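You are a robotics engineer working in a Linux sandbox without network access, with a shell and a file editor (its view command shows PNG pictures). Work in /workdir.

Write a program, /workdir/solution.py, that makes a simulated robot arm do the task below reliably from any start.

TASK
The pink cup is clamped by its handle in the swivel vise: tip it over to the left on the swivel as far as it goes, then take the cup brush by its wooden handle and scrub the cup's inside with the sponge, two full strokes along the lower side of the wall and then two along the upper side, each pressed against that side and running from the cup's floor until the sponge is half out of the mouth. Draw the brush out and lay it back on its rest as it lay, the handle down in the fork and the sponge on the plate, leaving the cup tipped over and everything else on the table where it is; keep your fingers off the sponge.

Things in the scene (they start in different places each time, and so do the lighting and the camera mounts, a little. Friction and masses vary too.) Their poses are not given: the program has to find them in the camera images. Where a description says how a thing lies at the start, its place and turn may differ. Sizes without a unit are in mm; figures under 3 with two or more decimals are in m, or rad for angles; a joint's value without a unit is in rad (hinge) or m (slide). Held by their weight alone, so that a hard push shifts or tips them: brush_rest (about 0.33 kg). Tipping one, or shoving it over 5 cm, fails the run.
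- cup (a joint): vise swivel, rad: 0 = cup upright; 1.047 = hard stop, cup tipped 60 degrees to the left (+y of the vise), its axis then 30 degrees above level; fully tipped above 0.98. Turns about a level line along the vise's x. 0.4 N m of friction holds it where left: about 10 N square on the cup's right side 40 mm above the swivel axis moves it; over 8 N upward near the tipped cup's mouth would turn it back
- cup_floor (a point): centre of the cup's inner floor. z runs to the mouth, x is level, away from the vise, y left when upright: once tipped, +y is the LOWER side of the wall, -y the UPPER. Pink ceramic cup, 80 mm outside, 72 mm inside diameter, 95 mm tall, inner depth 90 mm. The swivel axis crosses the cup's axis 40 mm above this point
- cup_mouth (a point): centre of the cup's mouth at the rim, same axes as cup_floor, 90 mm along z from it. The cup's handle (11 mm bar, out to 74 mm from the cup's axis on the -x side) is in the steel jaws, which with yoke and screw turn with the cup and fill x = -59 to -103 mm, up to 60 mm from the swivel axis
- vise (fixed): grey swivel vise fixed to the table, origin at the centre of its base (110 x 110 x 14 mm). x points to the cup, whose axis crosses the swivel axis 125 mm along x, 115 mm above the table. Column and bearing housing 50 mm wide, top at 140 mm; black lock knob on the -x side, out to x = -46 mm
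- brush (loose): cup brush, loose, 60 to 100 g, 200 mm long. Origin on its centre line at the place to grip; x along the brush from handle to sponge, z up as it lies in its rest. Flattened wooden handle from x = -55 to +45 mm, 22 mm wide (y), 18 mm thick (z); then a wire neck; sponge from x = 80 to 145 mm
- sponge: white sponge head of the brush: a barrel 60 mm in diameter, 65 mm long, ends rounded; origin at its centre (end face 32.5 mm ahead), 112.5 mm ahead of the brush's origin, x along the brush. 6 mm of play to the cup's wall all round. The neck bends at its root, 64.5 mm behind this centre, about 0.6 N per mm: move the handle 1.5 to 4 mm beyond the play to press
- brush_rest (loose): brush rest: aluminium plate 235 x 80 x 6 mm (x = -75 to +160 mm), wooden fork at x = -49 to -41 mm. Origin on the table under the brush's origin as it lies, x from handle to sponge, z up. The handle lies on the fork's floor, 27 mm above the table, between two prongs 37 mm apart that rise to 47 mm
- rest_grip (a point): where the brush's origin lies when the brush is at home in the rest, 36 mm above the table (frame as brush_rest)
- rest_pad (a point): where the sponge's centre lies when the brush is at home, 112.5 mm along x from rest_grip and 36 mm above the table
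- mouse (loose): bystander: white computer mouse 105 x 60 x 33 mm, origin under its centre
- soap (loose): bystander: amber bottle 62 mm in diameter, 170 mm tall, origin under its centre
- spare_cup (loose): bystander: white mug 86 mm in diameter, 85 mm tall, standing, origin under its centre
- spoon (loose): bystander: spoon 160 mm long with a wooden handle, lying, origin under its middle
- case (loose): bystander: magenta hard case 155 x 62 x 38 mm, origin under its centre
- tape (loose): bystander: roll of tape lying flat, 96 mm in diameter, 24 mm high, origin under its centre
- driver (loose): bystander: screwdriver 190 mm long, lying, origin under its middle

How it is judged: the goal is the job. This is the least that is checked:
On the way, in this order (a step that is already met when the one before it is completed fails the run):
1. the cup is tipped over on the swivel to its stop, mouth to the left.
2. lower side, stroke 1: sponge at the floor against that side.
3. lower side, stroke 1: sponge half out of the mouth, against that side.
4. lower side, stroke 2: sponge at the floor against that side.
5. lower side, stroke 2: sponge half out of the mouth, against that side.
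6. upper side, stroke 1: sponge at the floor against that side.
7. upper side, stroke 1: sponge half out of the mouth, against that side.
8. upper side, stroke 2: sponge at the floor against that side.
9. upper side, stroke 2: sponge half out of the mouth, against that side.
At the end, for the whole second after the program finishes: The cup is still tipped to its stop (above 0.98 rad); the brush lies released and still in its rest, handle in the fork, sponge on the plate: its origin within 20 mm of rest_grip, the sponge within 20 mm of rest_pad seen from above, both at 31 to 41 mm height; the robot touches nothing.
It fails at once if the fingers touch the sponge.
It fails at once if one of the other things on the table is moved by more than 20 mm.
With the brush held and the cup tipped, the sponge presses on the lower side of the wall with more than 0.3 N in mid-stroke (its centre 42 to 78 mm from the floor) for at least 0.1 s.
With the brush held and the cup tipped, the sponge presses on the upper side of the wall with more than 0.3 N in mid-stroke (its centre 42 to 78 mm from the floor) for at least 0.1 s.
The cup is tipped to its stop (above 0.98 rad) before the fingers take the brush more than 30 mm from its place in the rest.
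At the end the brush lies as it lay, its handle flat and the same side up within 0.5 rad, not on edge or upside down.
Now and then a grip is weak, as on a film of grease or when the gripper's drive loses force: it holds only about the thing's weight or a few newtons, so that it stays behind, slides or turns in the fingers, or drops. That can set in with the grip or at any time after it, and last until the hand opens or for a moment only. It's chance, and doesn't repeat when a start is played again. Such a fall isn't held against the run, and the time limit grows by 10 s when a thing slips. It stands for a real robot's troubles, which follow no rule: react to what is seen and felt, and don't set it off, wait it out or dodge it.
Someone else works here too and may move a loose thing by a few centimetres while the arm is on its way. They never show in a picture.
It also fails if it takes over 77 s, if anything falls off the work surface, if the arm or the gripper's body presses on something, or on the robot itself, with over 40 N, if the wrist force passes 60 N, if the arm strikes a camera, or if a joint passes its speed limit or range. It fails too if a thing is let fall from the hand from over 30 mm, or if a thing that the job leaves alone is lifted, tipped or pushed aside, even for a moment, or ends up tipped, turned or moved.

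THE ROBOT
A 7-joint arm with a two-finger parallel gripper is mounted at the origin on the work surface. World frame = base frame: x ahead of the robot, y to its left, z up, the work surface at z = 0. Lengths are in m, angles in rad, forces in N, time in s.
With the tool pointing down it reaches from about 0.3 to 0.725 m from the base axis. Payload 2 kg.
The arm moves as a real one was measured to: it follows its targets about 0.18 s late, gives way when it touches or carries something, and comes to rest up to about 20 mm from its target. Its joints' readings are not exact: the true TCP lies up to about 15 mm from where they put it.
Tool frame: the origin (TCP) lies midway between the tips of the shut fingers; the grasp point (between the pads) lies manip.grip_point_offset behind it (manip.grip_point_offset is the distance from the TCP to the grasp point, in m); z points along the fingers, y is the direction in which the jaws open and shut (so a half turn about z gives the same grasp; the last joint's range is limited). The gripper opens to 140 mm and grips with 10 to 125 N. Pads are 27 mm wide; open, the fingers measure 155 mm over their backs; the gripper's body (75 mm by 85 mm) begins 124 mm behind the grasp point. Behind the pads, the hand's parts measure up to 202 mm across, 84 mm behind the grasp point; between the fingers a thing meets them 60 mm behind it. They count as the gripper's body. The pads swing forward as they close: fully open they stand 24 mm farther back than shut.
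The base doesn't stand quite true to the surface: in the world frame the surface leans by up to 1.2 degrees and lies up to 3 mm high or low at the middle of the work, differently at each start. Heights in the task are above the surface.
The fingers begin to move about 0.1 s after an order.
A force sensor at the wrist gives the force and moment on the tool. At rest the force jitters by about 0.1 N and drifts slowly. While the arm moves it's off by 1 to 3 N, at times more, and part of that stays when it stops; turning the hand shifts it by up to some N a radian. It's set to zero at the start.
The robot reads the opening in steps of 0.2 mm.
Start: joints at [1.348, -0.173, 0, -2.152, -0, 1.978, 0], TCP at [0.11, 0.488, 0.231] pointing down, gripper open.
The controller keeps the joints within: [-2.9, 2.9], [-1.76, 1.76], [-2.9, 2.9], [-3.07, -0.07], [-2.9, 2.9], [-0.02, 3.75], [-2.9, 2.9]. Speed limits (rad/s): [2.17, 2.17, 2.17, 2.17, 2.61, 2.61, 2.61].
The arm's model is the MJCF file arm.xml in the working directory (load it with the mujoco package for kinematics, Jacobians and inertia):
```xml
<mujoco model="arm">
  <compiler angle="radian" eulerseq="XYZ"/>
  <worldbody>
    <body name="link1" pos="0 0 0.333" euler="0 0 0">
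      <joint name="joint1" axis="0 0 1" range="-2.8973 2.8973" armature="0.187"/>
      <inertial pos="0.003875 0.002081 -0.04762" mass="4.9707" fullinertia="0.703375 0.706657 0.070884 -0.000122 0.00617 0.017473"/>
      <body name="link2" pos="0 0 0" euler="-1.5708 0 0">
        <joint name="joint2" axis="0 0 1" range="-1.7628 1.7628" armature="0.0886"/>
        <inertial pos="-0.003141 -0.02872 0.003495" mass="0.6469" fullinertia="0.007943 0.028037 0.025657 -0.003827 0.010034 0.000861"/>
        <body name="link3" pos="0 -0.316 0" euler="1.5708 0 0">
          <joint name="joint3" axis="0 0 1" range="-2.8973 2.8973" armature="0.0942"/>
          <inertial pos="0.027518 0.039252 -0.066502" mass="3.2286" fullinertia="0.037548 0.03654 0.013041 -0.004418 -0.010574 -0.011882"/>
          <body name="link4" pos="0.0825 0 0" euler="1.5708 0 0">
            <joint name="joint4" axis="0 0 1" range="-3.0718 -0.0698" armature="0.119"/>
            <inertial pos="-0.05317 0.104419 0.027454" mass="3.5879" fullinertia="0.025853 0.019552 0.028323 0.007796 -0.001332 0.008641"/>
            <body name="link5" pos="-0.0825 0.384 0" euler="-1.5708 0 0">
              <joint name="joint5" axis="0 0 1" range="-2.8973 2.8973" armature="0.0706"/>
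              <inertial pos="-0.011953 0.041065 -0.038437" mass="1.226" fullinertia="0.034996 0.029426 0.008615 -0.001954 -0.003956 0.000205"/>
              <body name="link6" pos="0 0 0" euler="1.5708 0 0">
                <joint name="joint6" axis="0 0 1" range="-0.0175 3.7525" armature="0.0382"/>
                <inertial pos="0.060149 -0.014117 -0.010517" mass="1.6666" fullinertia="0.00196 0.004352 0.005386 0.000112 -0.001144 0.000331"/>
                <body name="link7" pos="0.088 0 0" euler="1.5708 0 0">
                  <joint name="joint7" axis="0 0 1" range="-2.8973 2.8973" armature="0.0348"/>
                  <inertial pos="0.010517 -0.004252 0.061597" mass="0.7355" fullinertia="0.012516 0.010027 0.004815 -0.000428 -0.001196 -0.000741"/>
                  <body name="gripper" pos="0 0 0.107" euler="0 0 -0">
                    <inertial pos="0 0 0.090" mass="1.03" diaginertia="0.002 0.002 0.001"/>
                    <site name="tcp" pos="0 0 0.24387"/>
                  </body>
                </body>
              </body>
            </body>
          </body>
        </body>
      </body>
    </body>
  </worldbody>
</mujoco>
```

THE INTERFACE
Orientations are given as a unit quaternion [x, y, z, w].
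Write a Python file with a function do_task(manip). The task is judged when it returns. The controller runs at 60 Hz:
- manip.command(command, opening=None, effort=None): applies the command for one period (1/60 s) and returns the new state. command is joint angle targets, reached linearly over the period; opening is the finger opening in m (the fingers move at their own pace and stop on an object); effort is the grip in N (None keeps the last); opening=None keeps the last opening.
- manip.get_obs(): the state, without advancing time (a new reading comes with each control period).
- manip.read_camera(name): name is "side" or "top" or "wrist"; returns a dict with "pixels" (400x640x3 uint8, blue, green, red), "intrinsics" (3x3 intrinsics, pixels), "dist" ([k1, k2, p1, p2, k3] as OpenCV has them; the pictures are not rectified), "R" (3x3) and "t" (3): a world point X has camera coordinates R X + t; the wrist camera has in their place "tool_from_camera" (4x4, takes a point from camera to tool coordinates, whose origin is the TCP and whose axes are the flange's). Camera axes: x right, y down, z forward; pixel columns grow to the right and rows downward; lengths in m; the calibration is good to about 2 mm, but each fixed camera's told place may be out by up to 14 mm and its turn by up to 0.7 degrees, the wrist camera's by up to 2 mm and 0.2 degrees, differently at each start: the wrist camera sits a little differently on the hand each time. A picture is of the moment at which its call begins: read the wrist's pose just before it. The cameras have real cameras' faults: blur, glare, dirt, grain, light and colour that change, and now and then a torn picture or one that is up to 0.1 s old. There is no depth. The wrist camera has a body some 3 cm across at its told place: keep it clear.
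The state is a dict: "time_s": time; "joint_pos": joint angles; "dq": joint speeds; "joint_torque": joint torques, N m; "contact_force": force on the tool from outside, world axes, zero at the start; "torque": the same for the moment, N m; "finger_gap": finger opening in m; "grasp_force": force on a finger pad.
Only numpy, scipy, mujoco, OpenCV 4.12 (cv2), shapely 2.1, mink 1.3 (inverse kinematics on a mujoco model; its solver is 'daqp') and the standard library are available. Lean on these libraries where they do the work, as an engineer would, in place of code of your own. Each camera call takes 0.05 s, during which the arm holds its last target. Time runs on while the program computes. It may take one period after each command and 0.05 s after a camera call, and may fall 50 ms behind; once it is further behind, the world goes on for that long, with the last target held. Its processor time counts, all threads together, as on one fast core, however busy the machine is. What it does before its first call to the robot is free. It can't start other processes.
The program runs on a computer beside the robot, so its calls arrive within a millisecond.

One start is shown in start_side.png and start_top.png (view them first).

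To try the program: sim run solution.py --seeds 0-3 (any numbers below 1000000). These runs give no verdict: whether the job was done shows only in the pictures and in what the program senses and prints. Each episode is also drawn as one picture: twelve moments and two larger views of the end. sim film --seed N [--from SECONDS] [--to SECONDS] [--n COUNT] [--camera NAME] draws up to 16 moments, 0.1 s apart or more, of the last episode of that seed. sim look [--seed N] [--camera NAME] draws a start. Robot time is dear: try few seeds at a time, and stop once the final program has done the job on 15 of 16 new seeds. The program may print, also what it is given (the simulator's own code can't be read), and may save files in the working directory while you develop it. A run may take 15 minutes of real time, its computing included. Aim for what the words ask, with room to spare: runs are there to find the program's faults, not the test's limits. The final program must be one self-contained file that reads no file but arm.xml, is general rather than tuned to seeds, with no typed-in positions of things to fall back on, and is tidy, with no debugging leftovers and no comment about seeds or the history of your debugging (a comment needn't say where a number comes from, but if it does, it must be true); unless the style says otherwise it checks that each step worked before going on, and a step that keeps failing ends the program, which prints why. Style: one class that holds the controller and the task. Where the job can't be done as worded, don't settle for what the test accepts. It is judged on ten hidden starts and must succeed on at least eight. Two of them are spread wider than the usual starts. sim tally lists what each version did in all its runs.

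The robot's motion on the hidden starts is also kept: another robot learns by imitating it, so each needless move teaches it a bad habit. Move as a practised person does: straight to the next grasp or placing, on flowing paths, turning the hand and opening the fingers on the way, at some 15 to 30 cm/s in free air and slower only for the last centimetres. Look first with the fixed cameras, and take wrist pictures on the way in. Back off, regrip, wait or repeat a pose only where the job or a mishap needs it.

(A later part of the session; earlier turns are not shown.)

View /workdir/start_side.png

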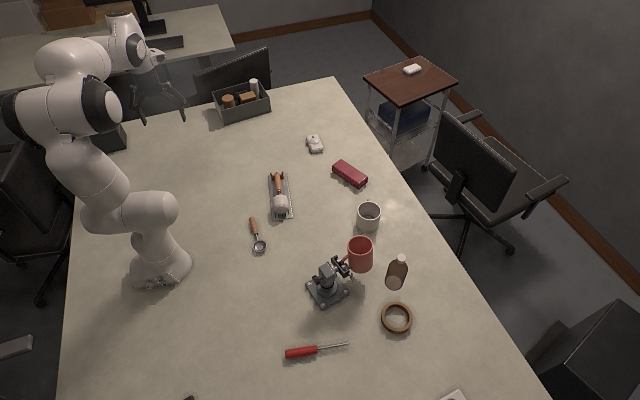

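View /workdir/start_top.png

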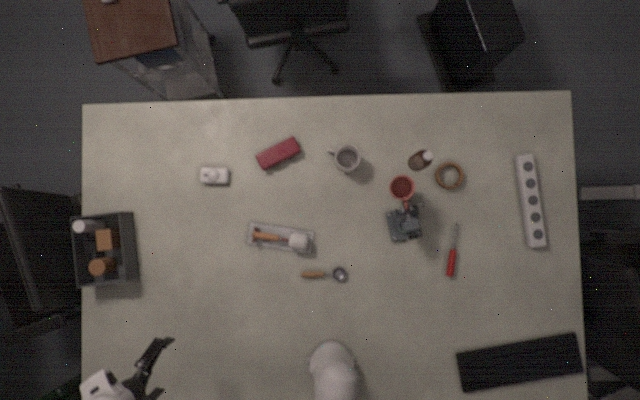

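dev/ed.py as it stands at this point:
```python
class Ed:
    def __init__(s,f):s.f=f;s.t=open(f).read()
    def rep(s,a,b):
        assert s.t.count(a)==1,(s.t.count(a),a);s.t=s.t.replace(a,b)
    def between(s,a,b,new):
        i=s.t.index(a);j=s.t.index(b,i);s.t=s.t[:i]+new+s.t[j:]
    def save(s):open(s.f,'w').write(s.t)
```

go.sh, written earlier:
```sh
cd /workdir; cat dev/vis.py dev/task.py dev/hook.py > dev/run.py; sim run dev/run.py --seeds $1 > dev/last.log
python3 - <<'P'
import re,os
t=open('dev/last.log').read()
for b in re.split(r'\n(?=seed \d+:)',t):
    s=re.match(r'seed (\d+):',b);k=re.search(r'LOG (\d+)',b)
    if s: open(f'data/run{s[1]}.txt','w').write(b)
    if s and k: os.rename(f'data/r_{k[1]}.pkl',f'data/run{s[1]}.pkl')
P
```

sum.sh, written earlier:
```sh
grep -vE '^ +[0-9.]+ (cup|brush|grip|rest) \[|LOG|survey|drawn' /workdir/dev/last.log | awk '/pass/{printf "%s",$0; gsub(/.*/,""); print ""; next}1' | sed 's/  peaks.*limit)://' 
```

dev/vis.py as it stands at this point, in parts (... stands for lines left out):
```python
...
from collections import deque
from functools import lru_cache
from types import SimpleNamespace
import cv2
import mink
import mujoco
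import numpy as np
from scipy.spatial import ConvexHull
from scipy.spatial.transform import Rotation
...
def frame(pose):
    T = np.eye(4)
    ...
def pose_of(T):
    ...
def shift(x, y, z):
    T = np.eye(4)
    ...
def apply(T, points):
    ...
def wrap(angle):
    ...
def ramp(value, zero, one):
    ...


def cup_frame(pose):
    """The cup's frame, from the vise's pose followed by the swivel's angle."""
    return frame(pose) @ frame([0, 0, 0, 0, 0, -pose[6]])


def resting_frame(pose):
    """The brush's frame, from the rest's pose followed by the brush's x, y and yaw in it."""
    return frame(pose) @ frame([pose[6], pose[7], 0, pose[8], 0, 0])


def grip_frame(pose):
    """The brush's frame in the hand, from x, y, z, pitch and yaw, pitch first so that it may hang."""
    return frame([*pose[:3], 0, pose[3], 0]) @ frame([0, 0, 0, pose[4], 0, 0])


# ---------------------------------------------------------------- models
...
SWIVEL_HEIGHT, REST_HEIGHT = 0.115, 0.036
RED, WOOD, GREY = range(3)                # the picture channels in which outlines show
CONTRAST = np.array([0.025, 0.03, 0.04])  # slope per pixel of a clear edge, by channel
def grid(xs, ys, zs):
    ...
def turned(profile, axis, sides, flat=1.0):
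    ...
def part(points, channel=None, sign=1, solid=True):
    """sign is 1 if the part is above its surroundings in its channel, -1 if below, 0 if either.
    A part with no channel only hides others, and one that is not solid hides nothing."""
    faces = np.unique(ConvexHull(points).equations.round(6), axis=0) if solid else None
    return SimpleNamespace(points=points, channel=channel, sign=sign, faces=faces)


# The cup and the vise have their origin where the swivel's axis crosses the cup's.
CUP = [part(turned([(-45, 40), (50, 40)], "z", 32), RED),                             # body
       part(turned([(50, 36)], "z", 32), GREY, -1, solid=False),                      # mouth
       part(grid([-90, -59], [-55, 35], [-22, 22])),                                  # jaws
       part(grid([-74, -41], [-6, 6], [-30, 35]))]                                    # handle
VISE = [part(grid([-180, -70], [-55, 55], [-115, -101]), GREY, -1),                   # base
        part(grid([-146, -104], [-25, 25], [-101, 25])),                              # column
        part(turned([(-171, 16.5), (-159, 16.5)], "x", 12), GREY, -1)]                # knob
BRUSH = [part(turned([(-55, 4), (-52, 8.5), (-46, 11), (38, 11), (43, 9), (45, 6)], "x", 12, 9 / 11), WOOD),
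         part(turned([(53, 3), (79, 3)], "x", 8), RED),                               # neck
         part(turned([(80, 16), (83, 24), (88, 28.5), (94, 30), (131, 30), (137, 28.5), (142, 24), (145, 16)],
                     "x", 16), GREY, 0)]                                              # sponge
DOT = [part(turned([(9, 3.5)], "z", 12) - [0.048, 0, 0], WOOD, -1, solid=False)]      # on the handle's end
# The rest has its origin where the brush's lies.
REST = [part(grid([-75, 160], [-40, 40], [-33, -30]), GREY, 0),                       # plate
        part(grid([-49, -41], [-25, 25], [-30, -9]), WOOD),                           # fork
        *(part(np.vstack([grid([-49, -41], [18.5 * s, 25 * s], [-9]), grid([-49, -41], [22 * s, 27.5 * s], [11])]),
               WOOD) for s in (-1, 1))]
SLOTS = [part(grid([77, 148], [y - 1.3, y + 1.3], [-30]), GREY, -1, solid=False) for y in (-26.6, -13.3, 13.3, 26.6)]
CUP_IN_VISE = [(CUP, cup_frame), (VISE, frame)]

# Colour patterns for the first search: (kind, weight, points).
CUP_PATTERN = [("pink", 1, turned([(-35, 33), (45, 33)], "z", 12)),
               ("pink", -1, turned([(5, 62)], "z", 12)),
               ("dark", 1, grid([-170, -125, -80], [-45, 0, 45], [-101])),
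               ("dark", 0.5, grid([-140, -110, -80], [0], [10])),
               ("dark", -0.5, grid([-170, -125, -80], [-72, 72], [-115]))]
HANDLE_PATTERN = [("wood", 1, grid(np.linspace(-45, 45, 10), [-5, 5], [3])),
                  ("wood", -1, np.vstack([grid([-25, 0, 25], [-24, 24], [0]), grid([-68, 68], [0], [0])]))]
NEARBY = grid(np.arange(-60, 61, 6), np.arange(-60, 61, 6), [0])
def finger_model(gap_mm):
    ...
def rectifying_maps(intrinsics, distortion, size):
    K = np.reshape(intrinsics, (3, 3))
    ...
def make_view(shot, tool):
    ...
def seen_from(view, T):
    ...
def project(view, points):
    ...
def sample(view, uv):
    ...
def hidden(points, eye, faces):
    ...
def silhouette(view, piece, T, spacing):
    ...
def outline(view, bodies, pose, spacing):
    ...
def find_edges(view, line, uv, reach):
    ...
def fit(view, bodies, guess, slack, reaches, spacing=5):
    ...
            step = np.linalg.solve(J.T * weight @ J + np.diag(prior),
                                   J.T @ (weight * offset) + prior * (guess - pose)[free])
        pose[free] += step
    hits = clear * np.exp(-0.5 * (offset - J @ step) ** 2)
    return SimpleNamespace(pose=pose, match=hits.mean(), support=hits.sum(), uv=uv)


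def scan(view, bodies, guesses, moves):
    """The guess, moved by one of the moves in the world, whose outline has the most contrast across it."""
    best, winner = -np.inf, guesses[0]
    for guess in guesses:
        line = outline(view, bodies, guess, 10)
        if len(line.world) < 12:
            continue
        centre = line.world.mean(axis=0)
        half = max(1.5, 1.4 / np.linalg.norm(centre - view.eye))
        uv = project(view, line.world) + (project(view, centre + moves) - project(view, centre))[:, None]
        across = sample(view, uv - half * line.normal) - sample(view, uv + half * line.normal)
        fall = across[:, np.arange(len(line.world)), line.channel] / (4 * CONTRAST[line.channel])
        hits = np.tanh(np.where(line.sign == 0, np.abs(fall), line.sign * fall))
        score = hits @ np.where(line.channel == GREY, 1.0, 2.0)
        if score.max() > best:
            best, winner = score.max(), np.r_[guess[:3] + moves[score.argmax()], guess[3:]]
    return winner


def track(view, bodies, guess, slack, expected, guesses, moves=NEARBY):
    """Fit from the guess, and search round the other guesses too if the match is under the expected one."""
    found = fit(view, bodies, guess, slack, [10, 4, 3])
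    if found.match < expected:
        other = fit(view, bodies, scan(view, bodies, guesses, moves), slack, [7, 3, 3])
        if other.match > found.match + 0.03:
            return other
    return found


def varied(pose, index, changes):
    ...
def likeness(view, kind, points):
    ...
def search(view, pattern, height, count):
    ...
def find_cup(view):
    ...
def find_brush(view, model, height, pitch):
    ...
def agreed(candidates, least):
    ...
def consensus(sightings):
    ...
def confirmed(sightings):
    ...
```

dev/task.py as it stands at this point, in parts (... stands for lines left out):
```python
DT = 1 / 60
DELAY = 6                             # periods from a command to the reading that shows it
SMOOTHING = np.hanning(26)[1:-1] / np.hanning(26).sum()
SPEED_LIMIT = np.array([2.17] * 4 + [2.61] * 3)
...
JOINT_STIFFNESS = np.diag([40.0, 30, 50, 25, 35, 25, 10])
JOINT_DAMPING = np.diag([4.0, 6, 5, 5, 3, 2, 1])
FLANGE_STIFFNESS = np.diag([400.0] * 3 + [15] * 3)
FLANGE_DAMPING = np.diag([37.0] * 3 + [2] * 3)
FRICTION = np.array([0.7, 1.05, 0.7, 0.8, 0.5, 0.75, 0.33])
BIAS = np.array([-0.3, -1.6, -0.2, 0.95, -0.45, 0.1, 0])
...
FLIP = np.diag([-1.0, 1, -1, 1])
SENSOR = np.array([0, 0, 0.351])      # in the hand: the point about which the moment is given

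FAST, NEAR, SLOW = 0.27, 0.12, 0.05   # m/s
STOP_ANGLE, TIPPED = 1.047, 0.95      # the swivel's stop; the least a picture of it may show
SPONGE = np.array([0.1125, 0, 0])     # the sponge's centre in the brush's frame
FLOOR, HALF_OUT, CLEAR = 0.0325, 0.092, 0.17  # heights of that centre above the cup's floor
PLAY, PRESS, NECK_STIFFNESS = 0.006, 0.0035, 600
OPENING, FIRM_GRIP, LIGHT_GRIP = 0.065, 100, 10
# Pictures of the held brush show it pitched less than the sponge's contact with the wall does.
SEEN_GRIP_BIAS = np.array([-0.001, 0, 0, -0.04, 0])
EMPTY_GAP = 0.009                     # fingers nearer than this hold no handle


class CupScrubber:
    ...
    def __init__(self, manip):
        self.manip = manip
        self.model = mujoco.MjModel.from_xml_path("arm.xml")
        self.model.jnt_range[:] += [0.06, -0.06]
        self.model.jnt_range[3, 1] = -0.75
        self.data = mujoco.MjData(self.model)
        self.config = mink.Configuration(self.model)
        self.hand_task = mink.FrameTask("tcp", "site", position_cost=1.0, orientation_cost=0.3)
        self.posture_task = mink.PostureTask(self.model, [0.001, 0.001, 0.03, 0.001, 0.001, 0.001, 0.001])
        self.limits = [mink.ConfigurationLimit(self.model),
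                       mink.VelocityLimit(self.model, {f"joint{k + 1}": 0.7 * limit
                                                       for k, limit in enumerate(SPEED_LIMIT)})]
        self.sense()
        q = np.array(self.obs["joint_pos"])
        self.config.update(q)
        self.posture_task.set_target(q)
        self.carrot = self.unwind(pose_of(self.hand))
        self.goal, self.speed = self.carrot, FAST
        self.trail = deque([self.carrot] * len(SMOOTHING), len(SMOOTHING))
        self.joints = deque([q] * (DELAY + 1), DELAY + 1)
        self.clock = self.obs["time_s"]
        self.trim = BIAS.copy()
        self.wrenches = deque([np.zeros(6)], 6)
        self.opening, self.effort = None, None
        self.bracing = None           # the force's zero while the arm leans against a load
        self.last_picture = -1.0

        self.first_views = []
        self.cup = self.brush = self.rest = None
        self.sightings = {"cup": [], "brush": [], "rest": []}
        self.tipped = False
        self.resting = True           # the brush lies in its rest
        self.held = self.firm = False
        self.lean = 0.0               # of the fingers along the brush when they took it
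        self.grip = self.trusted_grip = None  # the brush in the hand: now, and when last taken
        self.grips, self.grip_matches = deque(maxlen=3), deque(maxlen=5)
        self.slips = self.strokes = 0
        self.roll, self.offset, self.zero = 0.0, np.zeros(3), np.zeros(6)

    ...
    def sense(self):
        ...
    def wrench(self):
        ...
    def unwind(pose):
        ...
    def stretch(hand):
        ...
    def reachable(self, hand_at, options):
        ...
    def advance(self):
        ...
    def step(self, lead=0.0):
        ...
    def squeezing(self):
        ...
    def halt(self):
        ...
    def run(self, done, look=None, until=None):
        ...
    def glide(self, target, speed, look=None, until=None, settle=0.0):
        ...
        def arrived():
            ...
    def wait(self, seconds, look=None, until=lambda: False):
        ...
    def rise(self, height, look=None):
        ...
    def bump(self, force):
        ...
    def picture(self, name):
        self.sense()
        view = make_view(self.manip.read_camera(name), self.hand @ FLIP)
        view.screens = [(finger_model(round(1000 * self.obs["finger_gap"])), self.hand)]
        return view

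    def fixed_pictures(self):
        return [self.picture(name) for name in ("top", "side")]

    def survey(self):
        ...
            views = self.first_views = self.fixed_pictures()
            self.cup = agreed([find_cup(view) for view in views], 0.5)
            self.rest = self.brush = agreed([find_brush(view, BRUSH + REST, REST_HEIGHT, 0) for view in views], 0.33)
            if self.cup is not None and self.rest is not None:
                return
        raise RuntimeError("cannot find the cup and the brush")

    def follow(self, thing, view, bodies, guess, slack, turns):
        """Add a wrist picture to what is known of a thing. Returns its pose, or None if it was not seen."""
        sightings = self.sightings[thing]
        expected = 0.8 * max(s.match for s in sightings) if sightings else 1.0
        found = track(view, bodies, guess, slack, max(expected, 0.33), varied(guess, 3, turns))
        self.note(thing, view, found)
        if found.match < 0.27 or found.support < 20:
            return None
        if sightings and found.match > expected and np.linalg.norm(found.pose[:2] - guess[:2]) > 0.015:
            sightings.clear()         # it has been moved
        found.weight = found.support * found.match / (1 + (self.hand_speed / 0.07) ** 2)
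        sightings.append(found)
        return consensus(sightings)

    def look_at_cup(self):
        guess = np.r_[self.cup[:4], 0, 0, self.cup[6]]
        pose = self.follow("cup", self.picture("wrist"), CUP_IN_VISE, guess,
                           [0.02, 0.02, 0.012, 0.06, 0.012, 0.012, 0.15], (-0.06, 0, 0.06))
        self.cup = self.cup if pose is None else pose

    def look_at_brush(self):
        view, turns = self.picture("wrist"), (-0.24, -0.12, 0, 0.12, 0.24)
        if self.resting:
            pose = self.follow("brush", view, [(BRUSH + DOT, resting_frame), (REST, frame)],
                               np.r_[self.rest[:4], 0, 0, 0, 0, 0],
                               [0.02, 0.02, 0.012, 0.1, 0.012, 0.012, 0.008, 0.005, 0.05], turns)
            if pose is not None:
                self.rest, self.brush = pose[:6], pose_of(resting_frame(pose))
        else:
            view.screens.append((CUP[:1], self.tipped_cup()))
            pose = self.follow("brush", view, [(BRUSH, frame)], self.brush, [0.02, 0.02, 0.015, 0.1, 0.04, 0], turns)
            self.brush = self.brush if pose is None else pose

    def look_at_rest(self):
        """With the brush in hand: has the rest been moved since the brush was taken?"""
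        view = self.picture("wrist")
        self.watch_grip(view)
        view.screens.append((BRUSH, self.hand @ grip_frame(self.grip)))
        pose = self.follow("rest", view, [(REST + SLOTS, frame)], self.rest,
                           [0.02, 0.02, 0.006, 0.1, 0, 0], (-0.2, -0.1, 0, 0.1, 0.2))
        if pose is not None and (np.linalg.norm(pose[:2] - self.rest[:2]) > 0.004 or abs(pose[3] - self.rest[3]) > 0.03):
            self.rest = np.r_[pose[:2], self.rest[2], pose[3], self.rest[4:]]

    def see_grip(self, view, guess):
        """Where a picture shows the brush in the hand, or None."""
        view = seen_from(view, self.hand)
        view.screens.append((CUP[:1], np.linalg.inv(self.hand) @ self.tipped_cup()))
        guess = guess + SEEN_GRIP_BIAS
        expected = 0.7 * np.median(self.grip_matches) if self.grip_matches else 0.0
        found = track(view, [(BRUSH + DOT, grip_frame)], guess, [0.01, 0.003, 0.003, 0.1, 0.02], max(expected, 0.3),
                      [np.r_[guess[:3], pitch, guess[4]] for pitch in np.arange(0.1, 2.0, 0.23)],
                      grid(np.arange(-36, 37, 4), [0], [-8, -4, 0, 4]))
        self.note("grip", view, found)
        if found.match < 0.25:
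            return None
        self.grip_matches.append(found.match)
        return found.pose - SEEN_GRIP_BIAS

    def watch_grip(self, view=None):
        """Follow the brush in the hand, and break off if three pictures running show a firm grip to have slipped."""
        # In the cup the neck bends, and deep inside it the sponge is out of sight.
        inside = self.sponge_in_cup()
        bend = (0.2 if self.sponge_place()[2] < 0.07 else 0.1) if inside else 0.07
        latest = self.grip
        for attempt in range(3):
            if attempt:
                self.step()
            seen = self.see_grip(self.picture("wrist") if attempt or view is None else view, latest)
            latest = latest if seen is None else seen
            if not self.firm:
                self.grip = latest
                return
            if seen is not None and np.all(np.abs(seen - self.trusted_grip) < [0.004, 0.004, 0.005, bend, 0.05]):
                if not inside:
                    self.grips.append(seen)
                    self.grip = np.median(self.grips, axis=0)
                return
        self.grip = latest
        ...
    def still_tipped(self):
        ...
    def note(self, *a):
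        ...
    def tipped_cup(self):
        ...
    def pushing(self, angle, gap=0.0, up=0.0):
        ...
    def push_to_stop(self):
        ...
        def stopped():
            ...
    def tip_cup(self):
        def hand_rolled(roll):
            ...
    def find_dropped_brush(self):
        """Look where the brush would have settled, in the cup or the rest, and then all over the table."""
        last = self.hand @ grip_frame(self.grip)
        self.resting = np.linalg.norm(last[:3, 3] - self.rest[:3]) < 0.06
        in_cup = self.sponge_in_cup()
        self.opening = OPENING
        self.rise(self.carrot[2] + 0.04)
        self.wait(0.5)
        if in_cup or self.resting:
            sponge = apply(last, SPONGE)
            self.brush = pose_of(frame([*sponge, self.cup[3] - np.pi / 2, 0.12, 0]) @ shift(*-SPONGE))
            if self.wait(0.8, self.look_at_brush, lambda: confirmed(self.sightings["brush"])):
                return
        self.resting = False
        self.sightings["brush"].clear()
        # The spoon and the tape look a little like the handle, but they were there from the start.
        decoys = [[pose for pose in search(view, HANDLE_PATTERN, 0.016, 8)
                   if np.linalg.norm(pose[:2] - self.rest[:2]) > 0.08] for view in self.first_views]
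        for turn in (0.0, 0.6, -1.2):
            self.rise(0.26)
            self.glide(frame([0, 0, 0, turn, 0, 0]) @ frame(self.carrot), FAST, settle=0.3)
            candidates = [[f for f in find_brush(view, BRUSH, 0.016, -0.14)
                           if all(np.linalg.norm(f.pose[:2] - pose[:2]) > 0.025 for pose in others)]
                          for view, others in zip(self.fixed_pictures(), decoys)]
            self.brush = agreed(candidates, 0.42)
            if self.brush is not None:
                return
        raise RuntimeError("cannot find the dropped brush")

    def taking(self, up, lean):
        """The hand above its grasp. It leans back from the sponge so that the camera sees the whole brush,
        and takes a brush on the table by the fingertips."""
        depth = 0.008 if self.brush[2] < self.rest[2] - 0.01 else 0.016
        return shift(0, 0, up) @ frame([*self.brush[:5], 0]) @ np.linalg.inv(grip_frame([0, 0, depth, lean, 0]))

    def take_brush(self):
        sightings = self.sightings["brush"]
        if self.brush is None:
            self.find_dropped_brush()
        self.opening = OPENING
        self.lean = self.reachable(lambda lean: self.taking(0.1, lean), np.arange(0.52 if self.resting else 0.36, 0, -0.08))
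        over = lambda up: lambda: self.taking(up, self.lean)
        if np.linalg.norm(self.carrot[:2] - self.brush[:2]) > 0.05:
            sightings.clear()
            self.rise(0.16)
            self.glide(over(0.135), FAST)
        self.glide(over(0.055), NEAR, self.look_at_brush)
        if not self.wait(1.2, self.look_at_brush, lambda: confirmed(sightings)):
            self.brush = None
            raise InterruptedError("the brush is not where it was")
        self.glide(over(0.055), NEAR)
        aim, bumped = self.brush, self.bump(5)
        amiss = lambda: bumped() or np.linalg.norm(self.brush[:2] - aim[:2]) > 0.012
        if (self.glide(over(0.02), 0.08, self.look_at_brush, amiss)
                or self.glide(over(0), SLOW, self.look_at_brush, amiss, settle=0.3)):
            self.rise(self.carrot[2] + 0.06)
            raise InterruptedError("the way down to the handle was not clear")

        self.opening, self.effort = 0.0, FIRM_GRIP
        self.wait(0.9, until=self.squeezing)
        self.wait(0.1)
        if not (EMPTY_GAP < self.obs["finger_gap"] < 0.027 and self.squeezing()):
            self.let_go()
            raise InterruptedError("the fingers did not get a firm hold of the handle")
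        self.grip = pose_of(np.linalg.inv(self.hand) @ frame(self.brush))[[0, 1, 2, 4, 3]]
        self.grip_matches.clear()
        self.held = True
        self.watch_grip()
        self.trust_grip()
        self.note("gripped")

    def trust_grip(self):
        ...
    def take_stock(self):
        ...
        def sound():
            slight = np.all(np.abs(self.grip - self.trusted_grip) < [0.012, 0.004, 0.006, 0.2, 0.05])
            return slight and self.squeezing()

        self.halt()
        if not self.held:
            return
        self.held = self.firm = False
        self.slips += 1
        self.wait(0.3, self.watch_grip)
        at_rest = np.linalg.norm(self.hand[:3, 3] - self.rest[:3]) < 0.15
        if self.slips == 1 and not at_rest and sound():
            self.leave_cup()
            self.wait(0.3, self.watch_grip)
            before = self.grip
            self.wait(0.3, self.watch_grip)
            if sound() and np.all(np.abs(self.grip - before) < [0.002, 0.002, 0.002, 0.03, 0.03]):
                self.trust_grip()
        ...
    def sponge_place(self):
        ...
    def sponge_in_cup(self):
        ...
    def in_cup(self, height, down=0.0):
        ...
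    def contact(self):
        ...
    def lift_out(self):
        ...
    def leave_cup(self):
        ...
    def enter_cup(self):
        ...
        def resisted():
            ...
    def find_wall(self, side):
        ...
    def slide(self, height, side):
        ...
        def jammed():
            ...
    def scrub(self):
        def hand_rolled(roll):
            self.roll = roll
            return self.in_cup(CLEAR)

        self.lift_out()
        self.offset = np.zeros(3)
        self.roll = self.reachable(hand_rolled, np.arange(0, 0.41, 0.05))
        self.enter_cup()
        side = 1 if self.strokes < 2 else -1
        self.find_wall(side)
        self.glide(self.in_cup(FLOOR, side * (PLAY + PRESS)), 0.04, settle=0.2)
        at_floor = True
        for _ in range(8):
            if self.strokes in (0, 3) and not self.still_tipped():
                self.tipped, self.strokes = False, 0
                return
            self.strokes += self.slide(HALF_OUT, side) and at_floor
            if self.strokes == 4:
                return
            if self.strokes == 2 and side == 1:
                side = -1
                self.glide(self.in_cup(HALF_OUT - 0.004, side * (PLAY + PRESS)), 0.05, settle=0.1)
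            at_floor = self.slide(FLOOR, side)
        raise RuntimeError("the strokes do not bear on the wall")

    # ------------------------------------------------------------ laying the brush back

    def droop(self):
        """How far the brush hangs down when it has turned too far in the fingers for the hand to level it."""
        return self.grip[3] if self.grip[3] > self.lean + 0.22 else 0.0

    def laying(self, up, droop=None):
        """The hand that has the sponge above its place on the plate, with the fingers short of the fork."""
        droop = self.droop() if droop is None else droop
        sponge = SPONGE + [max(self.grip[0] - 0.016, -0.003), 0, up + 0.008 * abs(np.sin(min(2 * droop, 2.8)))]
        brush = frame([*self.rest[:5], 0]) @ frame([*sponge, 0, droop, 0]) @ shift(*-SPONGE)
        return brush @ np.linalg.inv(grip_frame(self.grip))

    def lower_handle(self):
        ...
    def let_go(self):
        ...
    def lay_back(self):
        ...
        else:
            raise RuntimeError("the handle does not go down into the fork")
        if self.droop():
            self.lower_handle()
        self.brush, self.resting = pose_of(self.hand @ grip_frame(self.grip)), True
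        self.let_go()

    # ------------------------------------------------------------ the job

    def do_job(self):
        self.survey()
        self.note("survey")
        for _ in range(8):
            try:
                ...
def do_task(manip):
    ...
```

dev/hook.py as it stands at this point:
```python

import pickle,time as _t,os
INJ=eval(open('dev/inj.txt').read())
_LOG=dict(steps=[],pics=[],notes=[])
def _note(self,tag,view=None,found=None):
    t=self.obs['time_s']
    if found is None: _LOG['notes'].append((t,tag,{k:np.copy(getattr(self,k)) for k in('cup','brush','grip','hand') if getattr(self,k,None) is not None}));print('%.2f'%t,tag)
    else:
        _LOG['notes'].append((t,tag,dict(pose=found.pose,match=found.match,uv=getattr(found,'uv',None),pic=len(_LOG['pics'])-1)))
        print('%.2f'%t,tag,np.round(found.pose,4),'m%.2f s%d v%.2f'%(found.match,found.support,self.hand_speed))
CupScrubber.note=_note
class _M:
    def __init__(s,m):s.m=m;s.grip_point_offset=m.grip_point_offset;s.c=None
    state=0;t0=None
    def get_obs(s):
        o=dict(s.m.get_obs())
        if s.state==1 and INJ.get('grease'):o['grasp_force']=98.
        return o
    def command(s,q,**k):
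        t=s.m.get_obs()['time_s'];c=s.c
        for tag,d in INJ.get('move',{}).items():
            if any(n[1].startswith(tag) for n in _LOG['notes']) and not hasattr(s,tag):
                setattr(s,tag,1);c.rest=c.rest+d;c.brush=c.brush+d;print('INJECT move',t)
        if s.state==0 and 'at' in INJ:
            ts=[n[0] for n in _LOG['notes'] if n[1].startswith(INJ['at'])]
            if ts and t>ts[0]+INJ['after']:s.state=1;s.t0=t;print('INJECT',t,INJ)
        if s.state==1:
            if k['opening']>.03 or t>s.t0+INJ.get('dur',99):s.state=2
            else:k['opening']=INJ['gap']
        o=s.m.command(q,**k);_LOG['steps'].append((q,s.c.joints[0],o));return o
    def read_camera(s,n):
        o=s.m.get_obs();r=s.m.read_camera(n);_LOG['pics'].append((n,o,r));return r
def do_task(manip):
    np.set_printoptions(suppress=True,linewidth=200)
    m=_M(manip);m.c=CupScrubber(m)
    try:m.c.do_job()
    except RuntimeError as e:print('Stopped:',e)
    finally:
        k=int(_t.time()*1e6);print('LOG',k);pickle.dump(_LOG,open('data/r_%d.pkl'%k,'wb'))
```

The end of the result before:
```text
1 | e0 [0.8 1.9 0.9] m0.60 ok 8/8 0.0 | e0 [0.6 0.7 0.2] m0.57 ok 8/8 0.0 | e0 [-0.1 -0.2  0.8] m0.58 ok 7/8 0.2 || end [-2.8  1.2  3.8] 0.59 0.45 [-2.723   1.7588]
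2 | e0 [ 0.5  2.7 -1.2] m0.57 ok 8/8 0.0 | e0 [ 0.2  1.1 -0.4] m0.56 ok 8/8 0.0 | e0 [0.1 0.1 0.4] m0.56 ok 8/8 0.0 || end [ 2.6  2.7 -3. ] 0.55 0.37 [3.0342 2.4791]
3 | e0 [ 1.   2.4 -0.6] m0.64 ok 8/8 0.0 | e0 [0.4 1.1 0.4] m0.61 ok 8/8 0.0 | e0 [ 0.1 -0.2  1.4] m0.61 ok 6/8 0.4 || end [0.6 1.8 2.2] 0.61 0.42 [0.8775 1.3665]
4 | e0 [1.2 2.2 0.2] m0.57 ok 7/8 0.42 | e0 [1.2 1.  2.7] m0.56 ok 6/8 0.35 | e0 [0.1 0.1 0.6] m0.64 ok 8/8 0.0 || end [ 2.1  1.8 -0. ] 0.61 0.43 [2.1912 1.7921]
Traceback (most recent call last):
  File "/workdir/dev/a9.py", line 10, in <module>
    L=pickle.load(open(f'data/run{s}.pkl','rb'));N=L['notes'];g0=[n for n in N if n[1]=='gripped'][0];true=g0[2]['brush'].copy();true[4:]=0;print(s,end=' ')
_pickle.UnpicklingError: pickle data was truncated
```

```bash
cd /workdir; PYTHONPATH=dev python3 - <<'E'
from ed import Ed
v=Ed('dev/vis.py')
v.between('def resting_frame','def grip_frame','')
v.between('BRUSH = [part','# Colour patterns','''HANDLE = [part(turned([(-55, 4), (-52, 8.5), (-46, 11), (38, 11), (43, 9), (45, 6)], "x", 12, 9 / 11), WOOD)]
DOT = [part(turned([(9, 3.5)], "z", 12) - [0.048, 0, 0], WOOD, -1, solid=False)]      # on the handle's end
HEAD = [part(turned([(53, 3), (79, 3)], "x", 8), RED),                                # neck
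        part(turned([(80, 16), (83, 24), (88, 28.5), (94, 30), (131, 30), (137, 28.5), (142, 24), (145, 16)],
                    "x", 16), GREY, 0)]                                               # sponge
# The rest has its origin where the brush's lies.
PLATE = [part(grid([-75, 160], [-40, 40], [-33, -30]), GREY, 0)]
SLOTS = [part(grid([77, 148], [y - 1.3, y + 1.3], [-30]), GREY, -1, solid=False) for y in 13.3 * np.arange(-2, 3)]
FORK = [part(grid([-49, -41], [-25, 25], [-30, -9]), WOOD),
        *(part(np.vstack([grid([-49, -41], [18.5 * s, 25 * s], [-9]), grid([-49, -41], [22 * s, 27.5 * s], [11])]),
               WOOD) for s in (-1, 1))]
BRUSH, REST = HANDLE + HEAD, PLATE + FORK
CUP_IN_VISE = [(CUP, cup_frame), (VISE, frame)]

''')
v.save()
t=Ed('dev/task.py')
t.rep('''        self.sightings = {"cup": [], "brush": [], "rest": []}
''','''        self.sightings = {"cup": [], "brush": [], "rest": []}
        self.camera_errors = {}       # of the fixed cameras at the rest, against the wrist camera
        self.rest_rumour = None       # a new place of the rest, seen once so far
        self.wrist_turn = False
''')
t.rep('''        view.screens = [(finger_model(round(1000 * self.obs["finger_gap"])), self.hand)]
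        return view
''','''        view.screens = [(finger_model(round(1000 * self.obs["finger_gap"])), self.hand)]
        if name != "wrist":
            joints = [*self.data.xanchor[[1, 3, 4, 6]], apply(self.hand, np.array([0, 0, 0.15]))]
            link = grid([-55, 55], [-55, 55], [-55, 55])
            view.screens.append(([part(np.vstack([a + link, b + link])) for a, b in zip(joints, joints[1:])], np.eye(4)))
        return view
''')
t.rep('''    def follow(self, thing, view, bodies, guess, slack, turns):''','''    def follow(self, thing, view, bodies, guess, slack, turns, least):''')
t.rep("max(expected, 0.33), varied","max(expected, least + 0.06), varied")
t.rep("if found.match < 0.27 or found.support < 20:","if found.match < least or found.support < 25:")
t.rep("(-0.06, 0, 0.06))\n        self.cup","(-0.06, 0, 0.06), 0.27)\n        self.cup")
t.between('    def look_at_brush','    def see_grip','''    def look_at_brush(self):
        view = self.picture("wrist")
        view.screens.append((CUP[:1], self.tipped_cup()))
        pose = self.follow("brush", view, [(HANDLE + DOT, frame), (HEAD, frame)],
                           np.r_[self.brush[:4], 0, 0] if self.resting else self.brush,
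                           [0.02, 0.02, 0.012, 0.1, 0.012 if self.resting else 0.04, 0],
                           (-0.24, -0.12, 0, 0.12, 0.24), 0.33)
        self.brush = self.brush if pose is None else pose
        return view

    def look_at_both(self):
        view = self.look_at_brush()
        view.screens.append((BRUSH, frame(self.brush)))
        pose = self.follow("rest", view, [(FORK, frame), (PLATE + SLOTS, frame)], self.rest,
                           [0.02, 0.02, 0.006, 0.1, 0, 0], (-0.12, 0, 0.12), 0.27)
        if pose is not None:
            self.rest = np.r_[pose[:2], self.rest[2], pose[3:]]

    def learn_camera_errors(self):
        """See the rest in the fixed cameras while the wrist camera's word on its place is fresh."""
        for name in ("top", "side"):
            view = self.picture(name)
            found = track(view, [(BRUSH + REST, frame)], self.rest, [0.01, 0.01, 0, 0.04, 0, 0], 1.0, [self.rest],
                          grid(np.arange(-36, 37, 3), np.arange(-36, 37, 3), [0]), far=True)
            self.note("error", view, found)
            if found.match > 0.27 and found.support > 25:
                self.camera_errors[name] = found.pose - self.rest
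            self.step()

    def look_ahead_to_rest(self):
        """By turns watch the grip, and see in a fixed camera whether the rest has been moved.
        The brush in the hand hides too much of it from the wrist camera."""
        name = "top" if np.linalg.norm(self.hand[:2, 3] - self.rest[:2]) > 0.18 else "side"
        self.wrist_turn = not self.wrist_turn
        if self.wrist_turn or name not in self.camera_errors:
            self.watch_grip()
            return
        view, guess = self.picture(name), self.rest + self.camera_errors[name]
        view.screens.append((BRUSH, self.hand @ grip_frame(self.grip)))
        found = track(view, [(REST, frame)], guess, [0.01, 0.01, 0, 0.06, 0, 0], 0.3,
                      varied(guess, 3, np.arange(-0.3, 0.31, 0.1)), far=True)
        self.note("ahead", view, found)
        if found.match < 0.3 or found.support < 22:
            return
        pose, rumour = found.pose - self.camera_errors[name], self.rest_rumour
        self.rest_rumour = None
        if np.linalg.norm(pose[:2] - self.rest[:2]) > 0.008 or abs(pose[3] - self.rest[3]) > 0.09:
            if rumour is not None and np.linalg.norm(pose[:2] - rumour[:2]) < 0.008:
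                self.rest = pose
            else:
                self.rest_rumour = pose

''')
t.rep('''        self.opening, self.effort = 0.0, FIRM_GRIP
''','''        self.opening, self.effort = 0.0, FIRM_GRIP
        self.step()
        if self.untouched:
            self.rest, self.untouched = np.r_[self.brush[:4], 0, 0], False
            self.learn_camera_errors()
''')
t.rep('''        self.resting = True           # the brush lies in its rest
''','''        self.resting = self.untouched = True  # the brush lies in its rest; it has not been taken yet
''')
t.rep("depth = 0.008 if self.brush[2] < self.rest[2] - 0.01 else 0.016","depth = 0.008 if not self.resting and self.brush[2] < self.rest[2] else 0.016")
t.rep('''            self.glide(over(0.055), NEAR)
''','''            self.opening = OPENING if self.resting else NARROW_OPENING
            self.glide(over(0.055), NEAR)
''')
t.rep("OPENING, FIRM_GRIP, LIGHT_GRIP = 0.065, 100, 10","OPENING, NARROW_OPENING = 0.065, 0.044\nFIRM_GRIP, LIGHT_GRIP = 100, 10\nPADS = np.array([0, 0, 0.015])        # in the hand: where the fingers hold the handle")
t.rep('''            self.rise(self.carrot[2] + 0.06)
            raise InterruptedError("the way''','''            self.rise(self.carrot[2] + 0.06)
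            sightings.clear()
            raise InterruptedError("the way''')
t.between('        """Look where the brush would have settled','        # The spoon','''        """Look where the brush would have settled, in the cup or the rest, and then all over the table."""
        last = self.hand @ grip_frame(self.grip)
        in_cup, near_rest = self.sponge_in_cup(), np.linalg.norm(last[:3, 3] - self.rest[:3]) < 0.08
        self.sightings["brush"].clear()
        self.opening = OPENING
        self.rise(self.carrot[2] + 0.04)
        self.wait(0.5)
        if in_cup or near_rest:
            jammed = frame([*apply(last, SPONGE), self.cup[3] - np.pi / 2, 0.12, 0]) @ shift(*-SPONGE)
            self.brush = pose_of(jammed) if in_cup else self.rest
            if self.wait(0.8, self.look_at_brush, lambda: confirmed(self.sightings["brush"])):
                self.resting = self.lies_in_rest()
                return
        self.sightings["brush"].clear()
''')
t.rep('''        if self.brush is None:
            self.find_dropped_brush()
''','''        if self.brush is None and self.untouched:
            self.brush = agreed([find_brush(view, BRUSH + REST, REST_HEIGHT, 0) for view in self.fixed_pictures()], 0.33)
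            if self.brush is None:
                raise RuntimeError("cannot find the brush")
        elif self.brush is None:
            self.resting = False
            self.find_dropped_brush()
''')
t.rep('''            before = self.grip
            self.wait(0.3, self.watch_grip)
            if sound() and''','''            before = self.grip
            self.grip_matches.clear()
            self.wait(0.3, self.watch_grip)
            if self.grip_matches and sound() and''')
t.rep('''        at_floor = True
        for _ in range(8):
''','''        at_floor = True
        for _ in range(6):
''')
t.rep('''            self.strokes += self.slide(HALF_OUT, side) and at_floor
''','''            stroked = self.slide(HALF_OUT, side)
            self.strokes += stroked and at_floor
''')
t.rep('''            at_floor = self.slide(FLOOR, side)
        raise RuntimeError("the strokes do not bear on the wall")''','''            at_floor = self.slide(FLOOR, side)
            if not (stroked or at_floor):
                break
        self.slips += 1
        raise InterruptedError("the brush gives way instead of bearing on the wall")''')
t.between('    def laying','    # ------------------------------------------------------------ the job','''    def slid(self):
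        """How far the handle has slid through the fingers, sponge first."""
        return (self.grip[:3] - PADS) @ grip_frame(self.grip)[:3, 0]

    def laying(self, up, droop=None, grip=None):
        """The hand that has the sponge above its place on the plate, with the fingers short of the fork."""
        droop = self.droop() if droop is None else droop
        sponge = SPONGE + [max(self.slid() - 0.018, -0.004), 0, up + 0.009 * np.sin(min(2 * droop, 2.2))]
        brush = frame(self.rest) @ frame([*sponge, 0, droop, 0]) @ shift(*-SPONGE)
        return brush @ np.linalg.inv(grip_frame(self.grip if grip is None else grip))

    def lower_handle(self):
        """With the sponge on the plate, ease the grip and let the brush turn level in the fingers."""
        def levelling(share):
            pitch = share * droop + (1 - share) * self.lean
            origin = PADS + [self.slid() * np.cos(pitch), self.grip[1], -self.slid() * np.sin(pitch)]
            return self.laying(0, share * droop, np.r_[origin, pitch, self.grip[4]])

        self.effort, droop = LIGHT_GRIP, self.droop()
        for share in np.linspace(0.9, 0, 7):
            self.glide(levelling(share), 0.1, self.watch_grip, settle=0.0 if share else 0.35)

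    def lies_in_rest(self):
        brush = np.linalg.inv(frame(self.rest)) @ frame(self.brush)
        origin, sponge = brush[:3, 3], apply(brush, SPONGE)
        self.note("lies %s %s" % (origin.round(4), sponge.round(4)))
        return -0.014 < origin[0] < 0.008 and np.all(np.abs(origin[1:]) < 0.01) and abs(sponge[1]) < 0.014

    def let_go(self):
        """Open, and see whether the brush lies in its rest. Draw back unless it is to be taken again."""
        self.held = self.firm = self.resting = False
        self.opening = OPENING
        self.wait(0.6, until=lambda: self.obs["finger_gap"] > 0.05)
        self.sightings["brush"].clear()
        self.sightings["rest"].clear()
        if self.strokes == 4 or not self.tipped:
            self.glide(shift(0, 0, 0.07) @ frame(self.carrot), 0.15, self.look_at_both, settle=0.4)
        if self.wait(0.8, self.look_at_both, lambda: confirmed(self.sightings["brush"])):
            self.resting = self.lies_in_rest()

    def lay_back(self):
        look = self.look_ahead_to_rest
        if np.linalg.norm(self.hand[:2, 3] - self.rest[:2]) > 0.06 or self.sponge_in_cup():
            self.lift_out()
            if not self.firm:         # high enough for the brush to swing down without striking anything
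                self.rise(0.26, self.watch_grip)
            self.glide(lambda: self.laying(0.115 if self.firm or self.droop() else 0.2), FAST, look)
        for _ in range(3):
            if apply(self.hand @ grip_frame(self.grip), SPONGE)[2] - self.rest[2] > 0.035:
                self.glide(lambda: self.laying(0.035), NEAR, look)
                self.wait(1.0, look, lambda: self.rest_rumour is None)
                self.glide(self.laying(0.035), NEAR)
            self.glide(lambda: self.laying(-0.001), SLOW, self.watch_grip, self.bump(4), settle=0.3)
            if self.hand[2, 3] - self.laying(0)[2, 3] < 0.009 or not self.firm:
                break
            self.glide(self.laying(0.09), NEAR, look, settle=0.9)
        else:
            raise RuntimeError("the handle does not go down into the fork")
        if self.droop():
            self.lower_handle()
        self.brush = pose_of(self.hand @ grip_frame(self.grip)) * [1, 1, 1, 1, 0, 0]
        self.let_go()

''')
t.save()
v=Ed('dev/vis.py')
v.rep("expected, guesses, moves=NEARBY):","expected, guesses, moves=NEARBY, far=False):")
v.between('''    found = fit(view, bodies, guess, slack, [10, 4, 3])''','''        if other.match''','''    reaches, spacing = ([4, 2], 3) if far else ([10, 4, 3], 5)
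    found = fit(view, bodies, guess, slack, reaches, spacing)
    if found.match < expected:
        other = fit(view, bodies, scan(view, bodies, guesses, moves, 2 * spacing), slack, reaches, spacing)
''')
v.rep("def scan(view, bodies, guesses, moves):","def scan(view, bodies, guesses, moves, spacing):")
v.rep("outline(view, bodies, guess, 10)","outline(view, bodies, guess, spacing)")
v.save()
h=Ed('dev/hook.py')
h.rep("if k['opening']>.03 or t>s.t0+INJ.get('dur',99):","if k['opening']>.03 or t>s.t0+INJ.get('dur',99) or getattr(s,'z',0)>12:")
h.rep("k['opening']=s.g","k['opening']=s.g;s.z=getattr(s,'z',0)+1 if f<.01 else 0")
h.rep("setattr(s,tag,1);c.rest=c.rest+d;c.brush=c.brush+d;","setattr(s,tag,1);c.rest=c.rest+d;c.brush=c.brush+d;")
h.save()
E
sed -i 's/(cup|brush|grip|rest)/(cup|brush|grip|rest|tip)/' dev/sum.sh
echo "dict(move={'wall':np.array([-.025,.03,0,-.15,0,0])})" > dev/inj.txt; bash dev/go.sh 10-13; bash dev/sum.sh | cut -c1-110
```

```text
seed 10: ran (39.26 s, 0.36 s of it while the program computed)
 {'wrist_N': 22.36, 'joint_speed': 0.47}
  printed:
    4.97 push
    6.85 stop
    11.57 error [ 0.4638  0.2661  0.0411 -1.6682  0.      0.    ] m0.43 s35 v0.01
    11.63 error [ 0.4546  0.2881  0.0411 -1.6644  0.      0.    ] m0.56 s44 v0.00
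    11.95 gripped
    16.28 floor 0.0035 [0. 0. 0.]
    17.37 wall [0.         0.00002586 0.00349404]
    INJECT move 17.3667
    18.62 pass 0.092 [ 0.01 -1.4  -0.88] [0.     0.0005 0.0035] 0.0903
    19.62 pass 0.033 [-0.11 -2.13  1.15] [-0.0002  0.0004  0.0035] 0.0339
    20.62 pass 0.092 [ 0.18 -1.11 -1.35] [0.0002 0.0011 0.0035] 0.0905
    22.00 pass 0.033 [-0.04  2.36  0.44] [0.0001 0.0014 0.0035] 0.0341
    22.98 pass 0.092 [ 0.26  2.35 -1.4 ] [0.0006 0.0017 0.0035] 0.0905
    23.98 pass 0.033 [-0.11  1.02  0.96] [0.0004 0.0009 0.0035] 0.0340
    25.00 pass 0.092 [ 0.05  1.41 -0.66] [0.0005 0.0005 0.0035] 0.0906
    26.08 ahead [ 0.4405  0.296   0.0411 -1.8233  0.      0.    ] m0.09 s4 v0.28
    26.52 ahead [ 0.4396  0.2945  0.0411 -2.1135  0.      0.    ] m0.16 s2 v0.26
    26.95 ahead [ 0.4546  0.2834  0.0411 -1.6719  0.      0.    ] m0.41 s24 v0.27
    27.38 ahead [ 0.4549  0.3772  0.0411 -1.8164  0.      0.    ] m0.16 s6 v0.11
    27.82 ahead [ 0.4549  0.2863  0.0411 -1.6325  0.      0.    ] m0.40 s21 v0.11
    28.25 ahead [ 0.4367  0.3171  0.0411 -1.8205  0.      0.    ] m0.34 s15 v0.00
    28.68 ahead [ 0.4359  0.3172  0.0411 -1.8182  0.      0.    ] m0.34 s14 v0.00
    29.77 ahead [ 0.4358  0.3185  0.0411 -1.8185  0.      0.    ] m0.36 s15 v0.03
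    30.20 ahead [ 0.4569  0.2989  0.0411 -1.6357  0.      0.    ] m0.35 s18 v0.14
    30.63 ahead [ 0.4602  0.3753  0.0411 -1.6179  0.      0.    ] m0.32 s12 v0.00
    31.07 ahead [ 0.4603  0.376   0.0411 -1.6162  0.      0.    ] m0.30 s11 v0.00
    31.50 ahead [ 0.4567  0.2961  0.0411 -1.6265  0.      0.    ] m0.33 s17 v0.13
    31.93 ahead [ 0.4365  0.3164  0.0411 -1.8208  0.      0.    ] m0.33 s14 v0.00
    32.37 ahead [ 0.4357  0.3174  0.0411 -1.8169  0.      0.    ] m0.35 s15 v0.00
    33.45 ahead [ 0.4355  0.3155  0.0411 -1.8154  0.      0.    ] m0.36 s16 v0.07
    33.88 ahead [ 0.453   0.3561  0.0411 -1.6015  0.      0.    ] m0.31 s13 v0.12
    34.32 ahead [ 0.4602  0.3758  0.0411 -1.62    0.      0.    ] m0.31 s11 v0.00
    34.75 ahead [ 0.4459  0.3523  0.0411 -1.9251  0.      0.    ] m0.17 s8 v0.00
    35.18 ahead [ 0.4555  0.2858  0.0411 -1.6336  0.      0.    ] m0.43 s22 v0.12
    37.77 lies [-0.004   0.0014 -0.0021] [0.1084 0.0048 0.0014]
    Done.
seed 11: ran (34.38 s, 0.28 s of it while the program computed)
 {'wrist_N': 20.78, 'joint_speed': 0.46}
  printed:
    5.19 push
    7.08 stop
    11.74 error [ 0.6126  0.1571  0.0373 -1.7687  0.      0.    ] m0.47 s40 v0.01
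    11.81 error [ 0.6317  0.1623  0.0373 -1.7666  0.      0.    ] m0.69 s62 v0.00
    12.12 gripped
    At 12.3 s the grip has lost its force.
    13.69 lies [-0.0029 -0.     -0.0001] [ 0.1095 -0.0017  0.0041]
    14.68 gripped
    18.94 floor 0.0029 [ 0.         -0.00004959  0.        ]
    19.86 wall [ 0.         -0.00133783  0.00287553]
    INJECT move 19.8583
    21.07 pass 0.092 [-0.06 -1.46 -0.96] [-0.0001 -0.0009  0.0029] 0.0904
    22.11 pass 0.033 [-0.1  -2.25  0.89] [-0.0003 -0.0011  0.0029] 0.0340
    23.09 pass 0.092 [-0.06 -1.74 -1.03] [-0.0004 -0.0009  0.0029] 0.0901
    24.51 pass 0.033 [0.03 2.26 0.56] [-0.0004 -0.0007  0.0029] 0.0341
    25.51 pass 0.092 [ 0.03  2.05 -0.93] [-0.0003 -0.0006  0.0029] 0.0905
    26.51 pass 0.033 [0.03 1.99 0.57] [-0.0003 -0.0006  0.0029] 0.0345
    27.54 pass 0.092 [ 0.02  1.84 -0.82] [-0.0002 -0.0008  0.0029] 0.0905
    28.64 ahead [ 0.6113  0.1588  0.0373 -1.8027  0.      0.    ] m0.26 s21 v0.28
    29.07 ahead [ 0.6303  0.1634  0.0373 -1.7705  0.      0.    ] m0.67 s28 v0.26
    29.51 ahead [ 0.6595  0.1505  0.0373 -1.9968  0.      0.    ] m0.26 s14 v0.27
    29.94 ahead [ 0.6122  0.1804  0.0373 -2.2064  0.      0.    ] m0.26 s15 v0.13
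    30.38 ahead [ 0.6316  0.163   0.0373 -1.7519  0.      0.    ] m0.76 s36 v0.04
    32.92 lies [-0.0062 -0.0009 -0.0041] [ 0.1062 -0.0013  0.0004]
    Done.
seed 12: ran (32.28 s, 0.28 s of it while the program computed)
 {'wrist_N': 23.49, 'joint_speed': 0.34}
  printed:
    4.38 push
    6.12 stop
    10.34 error [ 0.5053  0.3054  0.0402 -1.2283  0.      0.    ] m0.43 s35 v0.01
    10.41 error [ 0.4896  0.2936  0.0402 -1.2432  0.      0.    ] m0.56 s44 v0.00
    10.72 gripped
    At 10.9 s the grip has lost its force.
    12.31 lies [-0.0036  0.0012 -0.0039] [0.1088 0.0008 0.0007]
    13.29 gripped
    17.48 floor 0.0032 [0. 0. 0.]
    18.41 wall [ 0.         -0.00069076  0.00318848]
    INJECT move 18.4083
    19.64 pass 0.092 [-0.04 -1.35 -0.37] [-0.0001 -0.0002  0.0032] 0.0904
    20.66 pass 0.033 [-0.12 -2.25  1.33] [-0.0003 -0.0004  0.0032] 0.0343
    21.68 pass 0.092 [-0.03 -1.68 -0.05] [-0.0004 -0.0001  0.0032] 0.0904
    23.07 pass 0.033 [0.05 2.87 0.67] [-0.0003  0.0006  0.0032] 0.0340
    24.07 pass 0.092 [ 0.09  2.99 -1.52] [-0.0001  0.0014  0.0032] 0.0902
    25.07 pass 0.033 [-0.    1.4   1.23] [-0.0001  0.001   0.0032] 0.0342
    26.11 pass 0.092 [ 0.07  1.68 -0.61] [0.     0.0007 0.0032] 0.0902
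    27.19 ahead [ 0.4883  0.2929  0.0402 -1.2164  0.      0.    ] m0.62 s41 v0.26
    27.62 ahead [ 0.4873  0.292   0.0402 -1.2234  0.      0.    ] m0.56 s37 v0.24
    28.06 ahead [ 0.488   0.2932  0.0402 -1.2354  0.      0.    ] m0.63 s41 v0.12
    28.49 ahead [ 0.4876  0.2929  0.0402 -1.2364  0.      0.    ] m0.62 s41 v0.12
    30.84 lies [-0.0059 -0.0026 -0.0033] [ 0.1065 -0.      0.002 ]
    Done.
seed 13: ran (38.77 s, 0.32 s of it while the program computed)
 {'wrist_N': 23.4, 'joint_speed': 0.47}
  printed:
    5.07 push
    7.40 stop
    11.90 error [ 0.6859  0.2377  0.0408 -1.4471  0.      0.    ] m0.22 s14 v0.00
    11.97 error [ 0.6659  0.228   0.0408 -1.4454  0.      0.    ] m0.47 s34 v0.00
    12.28 gripped
    16.42 floor 0.0017 [ 0.         -0.00005159  0.        ]
    17.37 wall [ 0.         -0.00111402  0.00166032]
    INJECT move 17.3667
    18.62 pass 0.092 [-0.33 -1.47 -0.79] [-0.0007 -0.0007  0.0017] 0.0902
    19.63 pass 0.033 [-0.2  -2.42  0.96] [-0.0011 -0.0011  0.0017] 0.0342
    20.63 pass 0.092 [-0.06 -1.98 -0.76] [-0.0012 -0.0011  0.0017] 0.0905
    22.07 pass 0.033 [0.01 2.44 0.84] [-0.0012 -0.0007  0.0017] 0.0344
    23.07 pass 0.092 [-0.02  2.43 -1.35] [-0.0012 -0.0003  0.0017] 0.0903
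    24.08 pass 0.033 [0.02 2.55 0.8 ] [-0.0011  0.0002  0.0017] 0.0339
    25.12 pass 0.092 [-0.03  1.86 -1.11] [-0.0012  0.0001  0.0017] 0.0905
    26.65 ahead [ 0.6668  0.235   0.0408 -1.4411  0.      0.    ] m0.48 s29 v0.25
    27.08 ahead [ 0.6882  0.318   0.0408 -1.883   0.      0.    ] m0.21 s9 v0.15
    27.52 ahead [ 0.6715  0.271   0.0408 -1.8959  0.      0.    ] m0.20 s8 v0.12
    27.95 ahead [ 0.6549  0.2413  0.0408 -1.8911  0.      0.    ] m0.24 s11 v0.00
    28.38 ahead [ 0.6553  0.2413  0.0408 -1.8926  0.      0.    ] m0.24 s11 v0.00
    29.47 ahead [ 0.6706  0.2355  0.0408 -1.4872  0.      0.    ] m0.41 s20 v0.03
    29.90 ahead [ 0.6686  0.2357  0.0408 -1.4074  0.      0.    ] m0.39 s20 v0.13
    30.33 ahead [ 0.6828  0.3069  0.0408 -1.8811  0.      0.    ] m0.21 s8 v0.00
    30.77 ahead [ 0.6818  0.3071  0.0408 -1.8828  0.      0.    ] m0.23 s9 v0.00
    31.20 ahead [ 0.674   0.281   0.0408 -1.8881  0.      0.    ] m0.18 s7 v0.13
    31.63 ahead [ 0.6556  0.2406  0.0408 -1.8942  0.      0.    ] m0.17 s7 v0.01
    32.07 ahead [ 0.6539  0.2482  0.0408 -1.8888  0.      0.    ] m0.23 s11 v0.00
    33.20 ahead [ 0.6701  0.2364  0.0408 -1.4845  0.      0.    ] m0.43 s22 v0.02
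    33.63 ahead [ 0.6678  0.236   0.0408 -1.4704  0.      0.    ] m0.42 s23 v0.14
    34.07 ahead [ 0.6687  0.2357  0.0408 -1.4731  0.      0.    ] m0.50 s23 v0.00
    34.50 ahead [ 0.6687  0.2357  0.0408 -1.4727  0.      0.    ] m0.48 s24 v0.00
    34.93 ahead [ 0.6676  0.2357  0.0408 -1.469   0.      0.    ] m0.46 s24 v0.13
    37.28 lies [-0.0091  0.0037 -0.0018] [0.1033 0.0005 0.003 ]
    Done.
4 run
```

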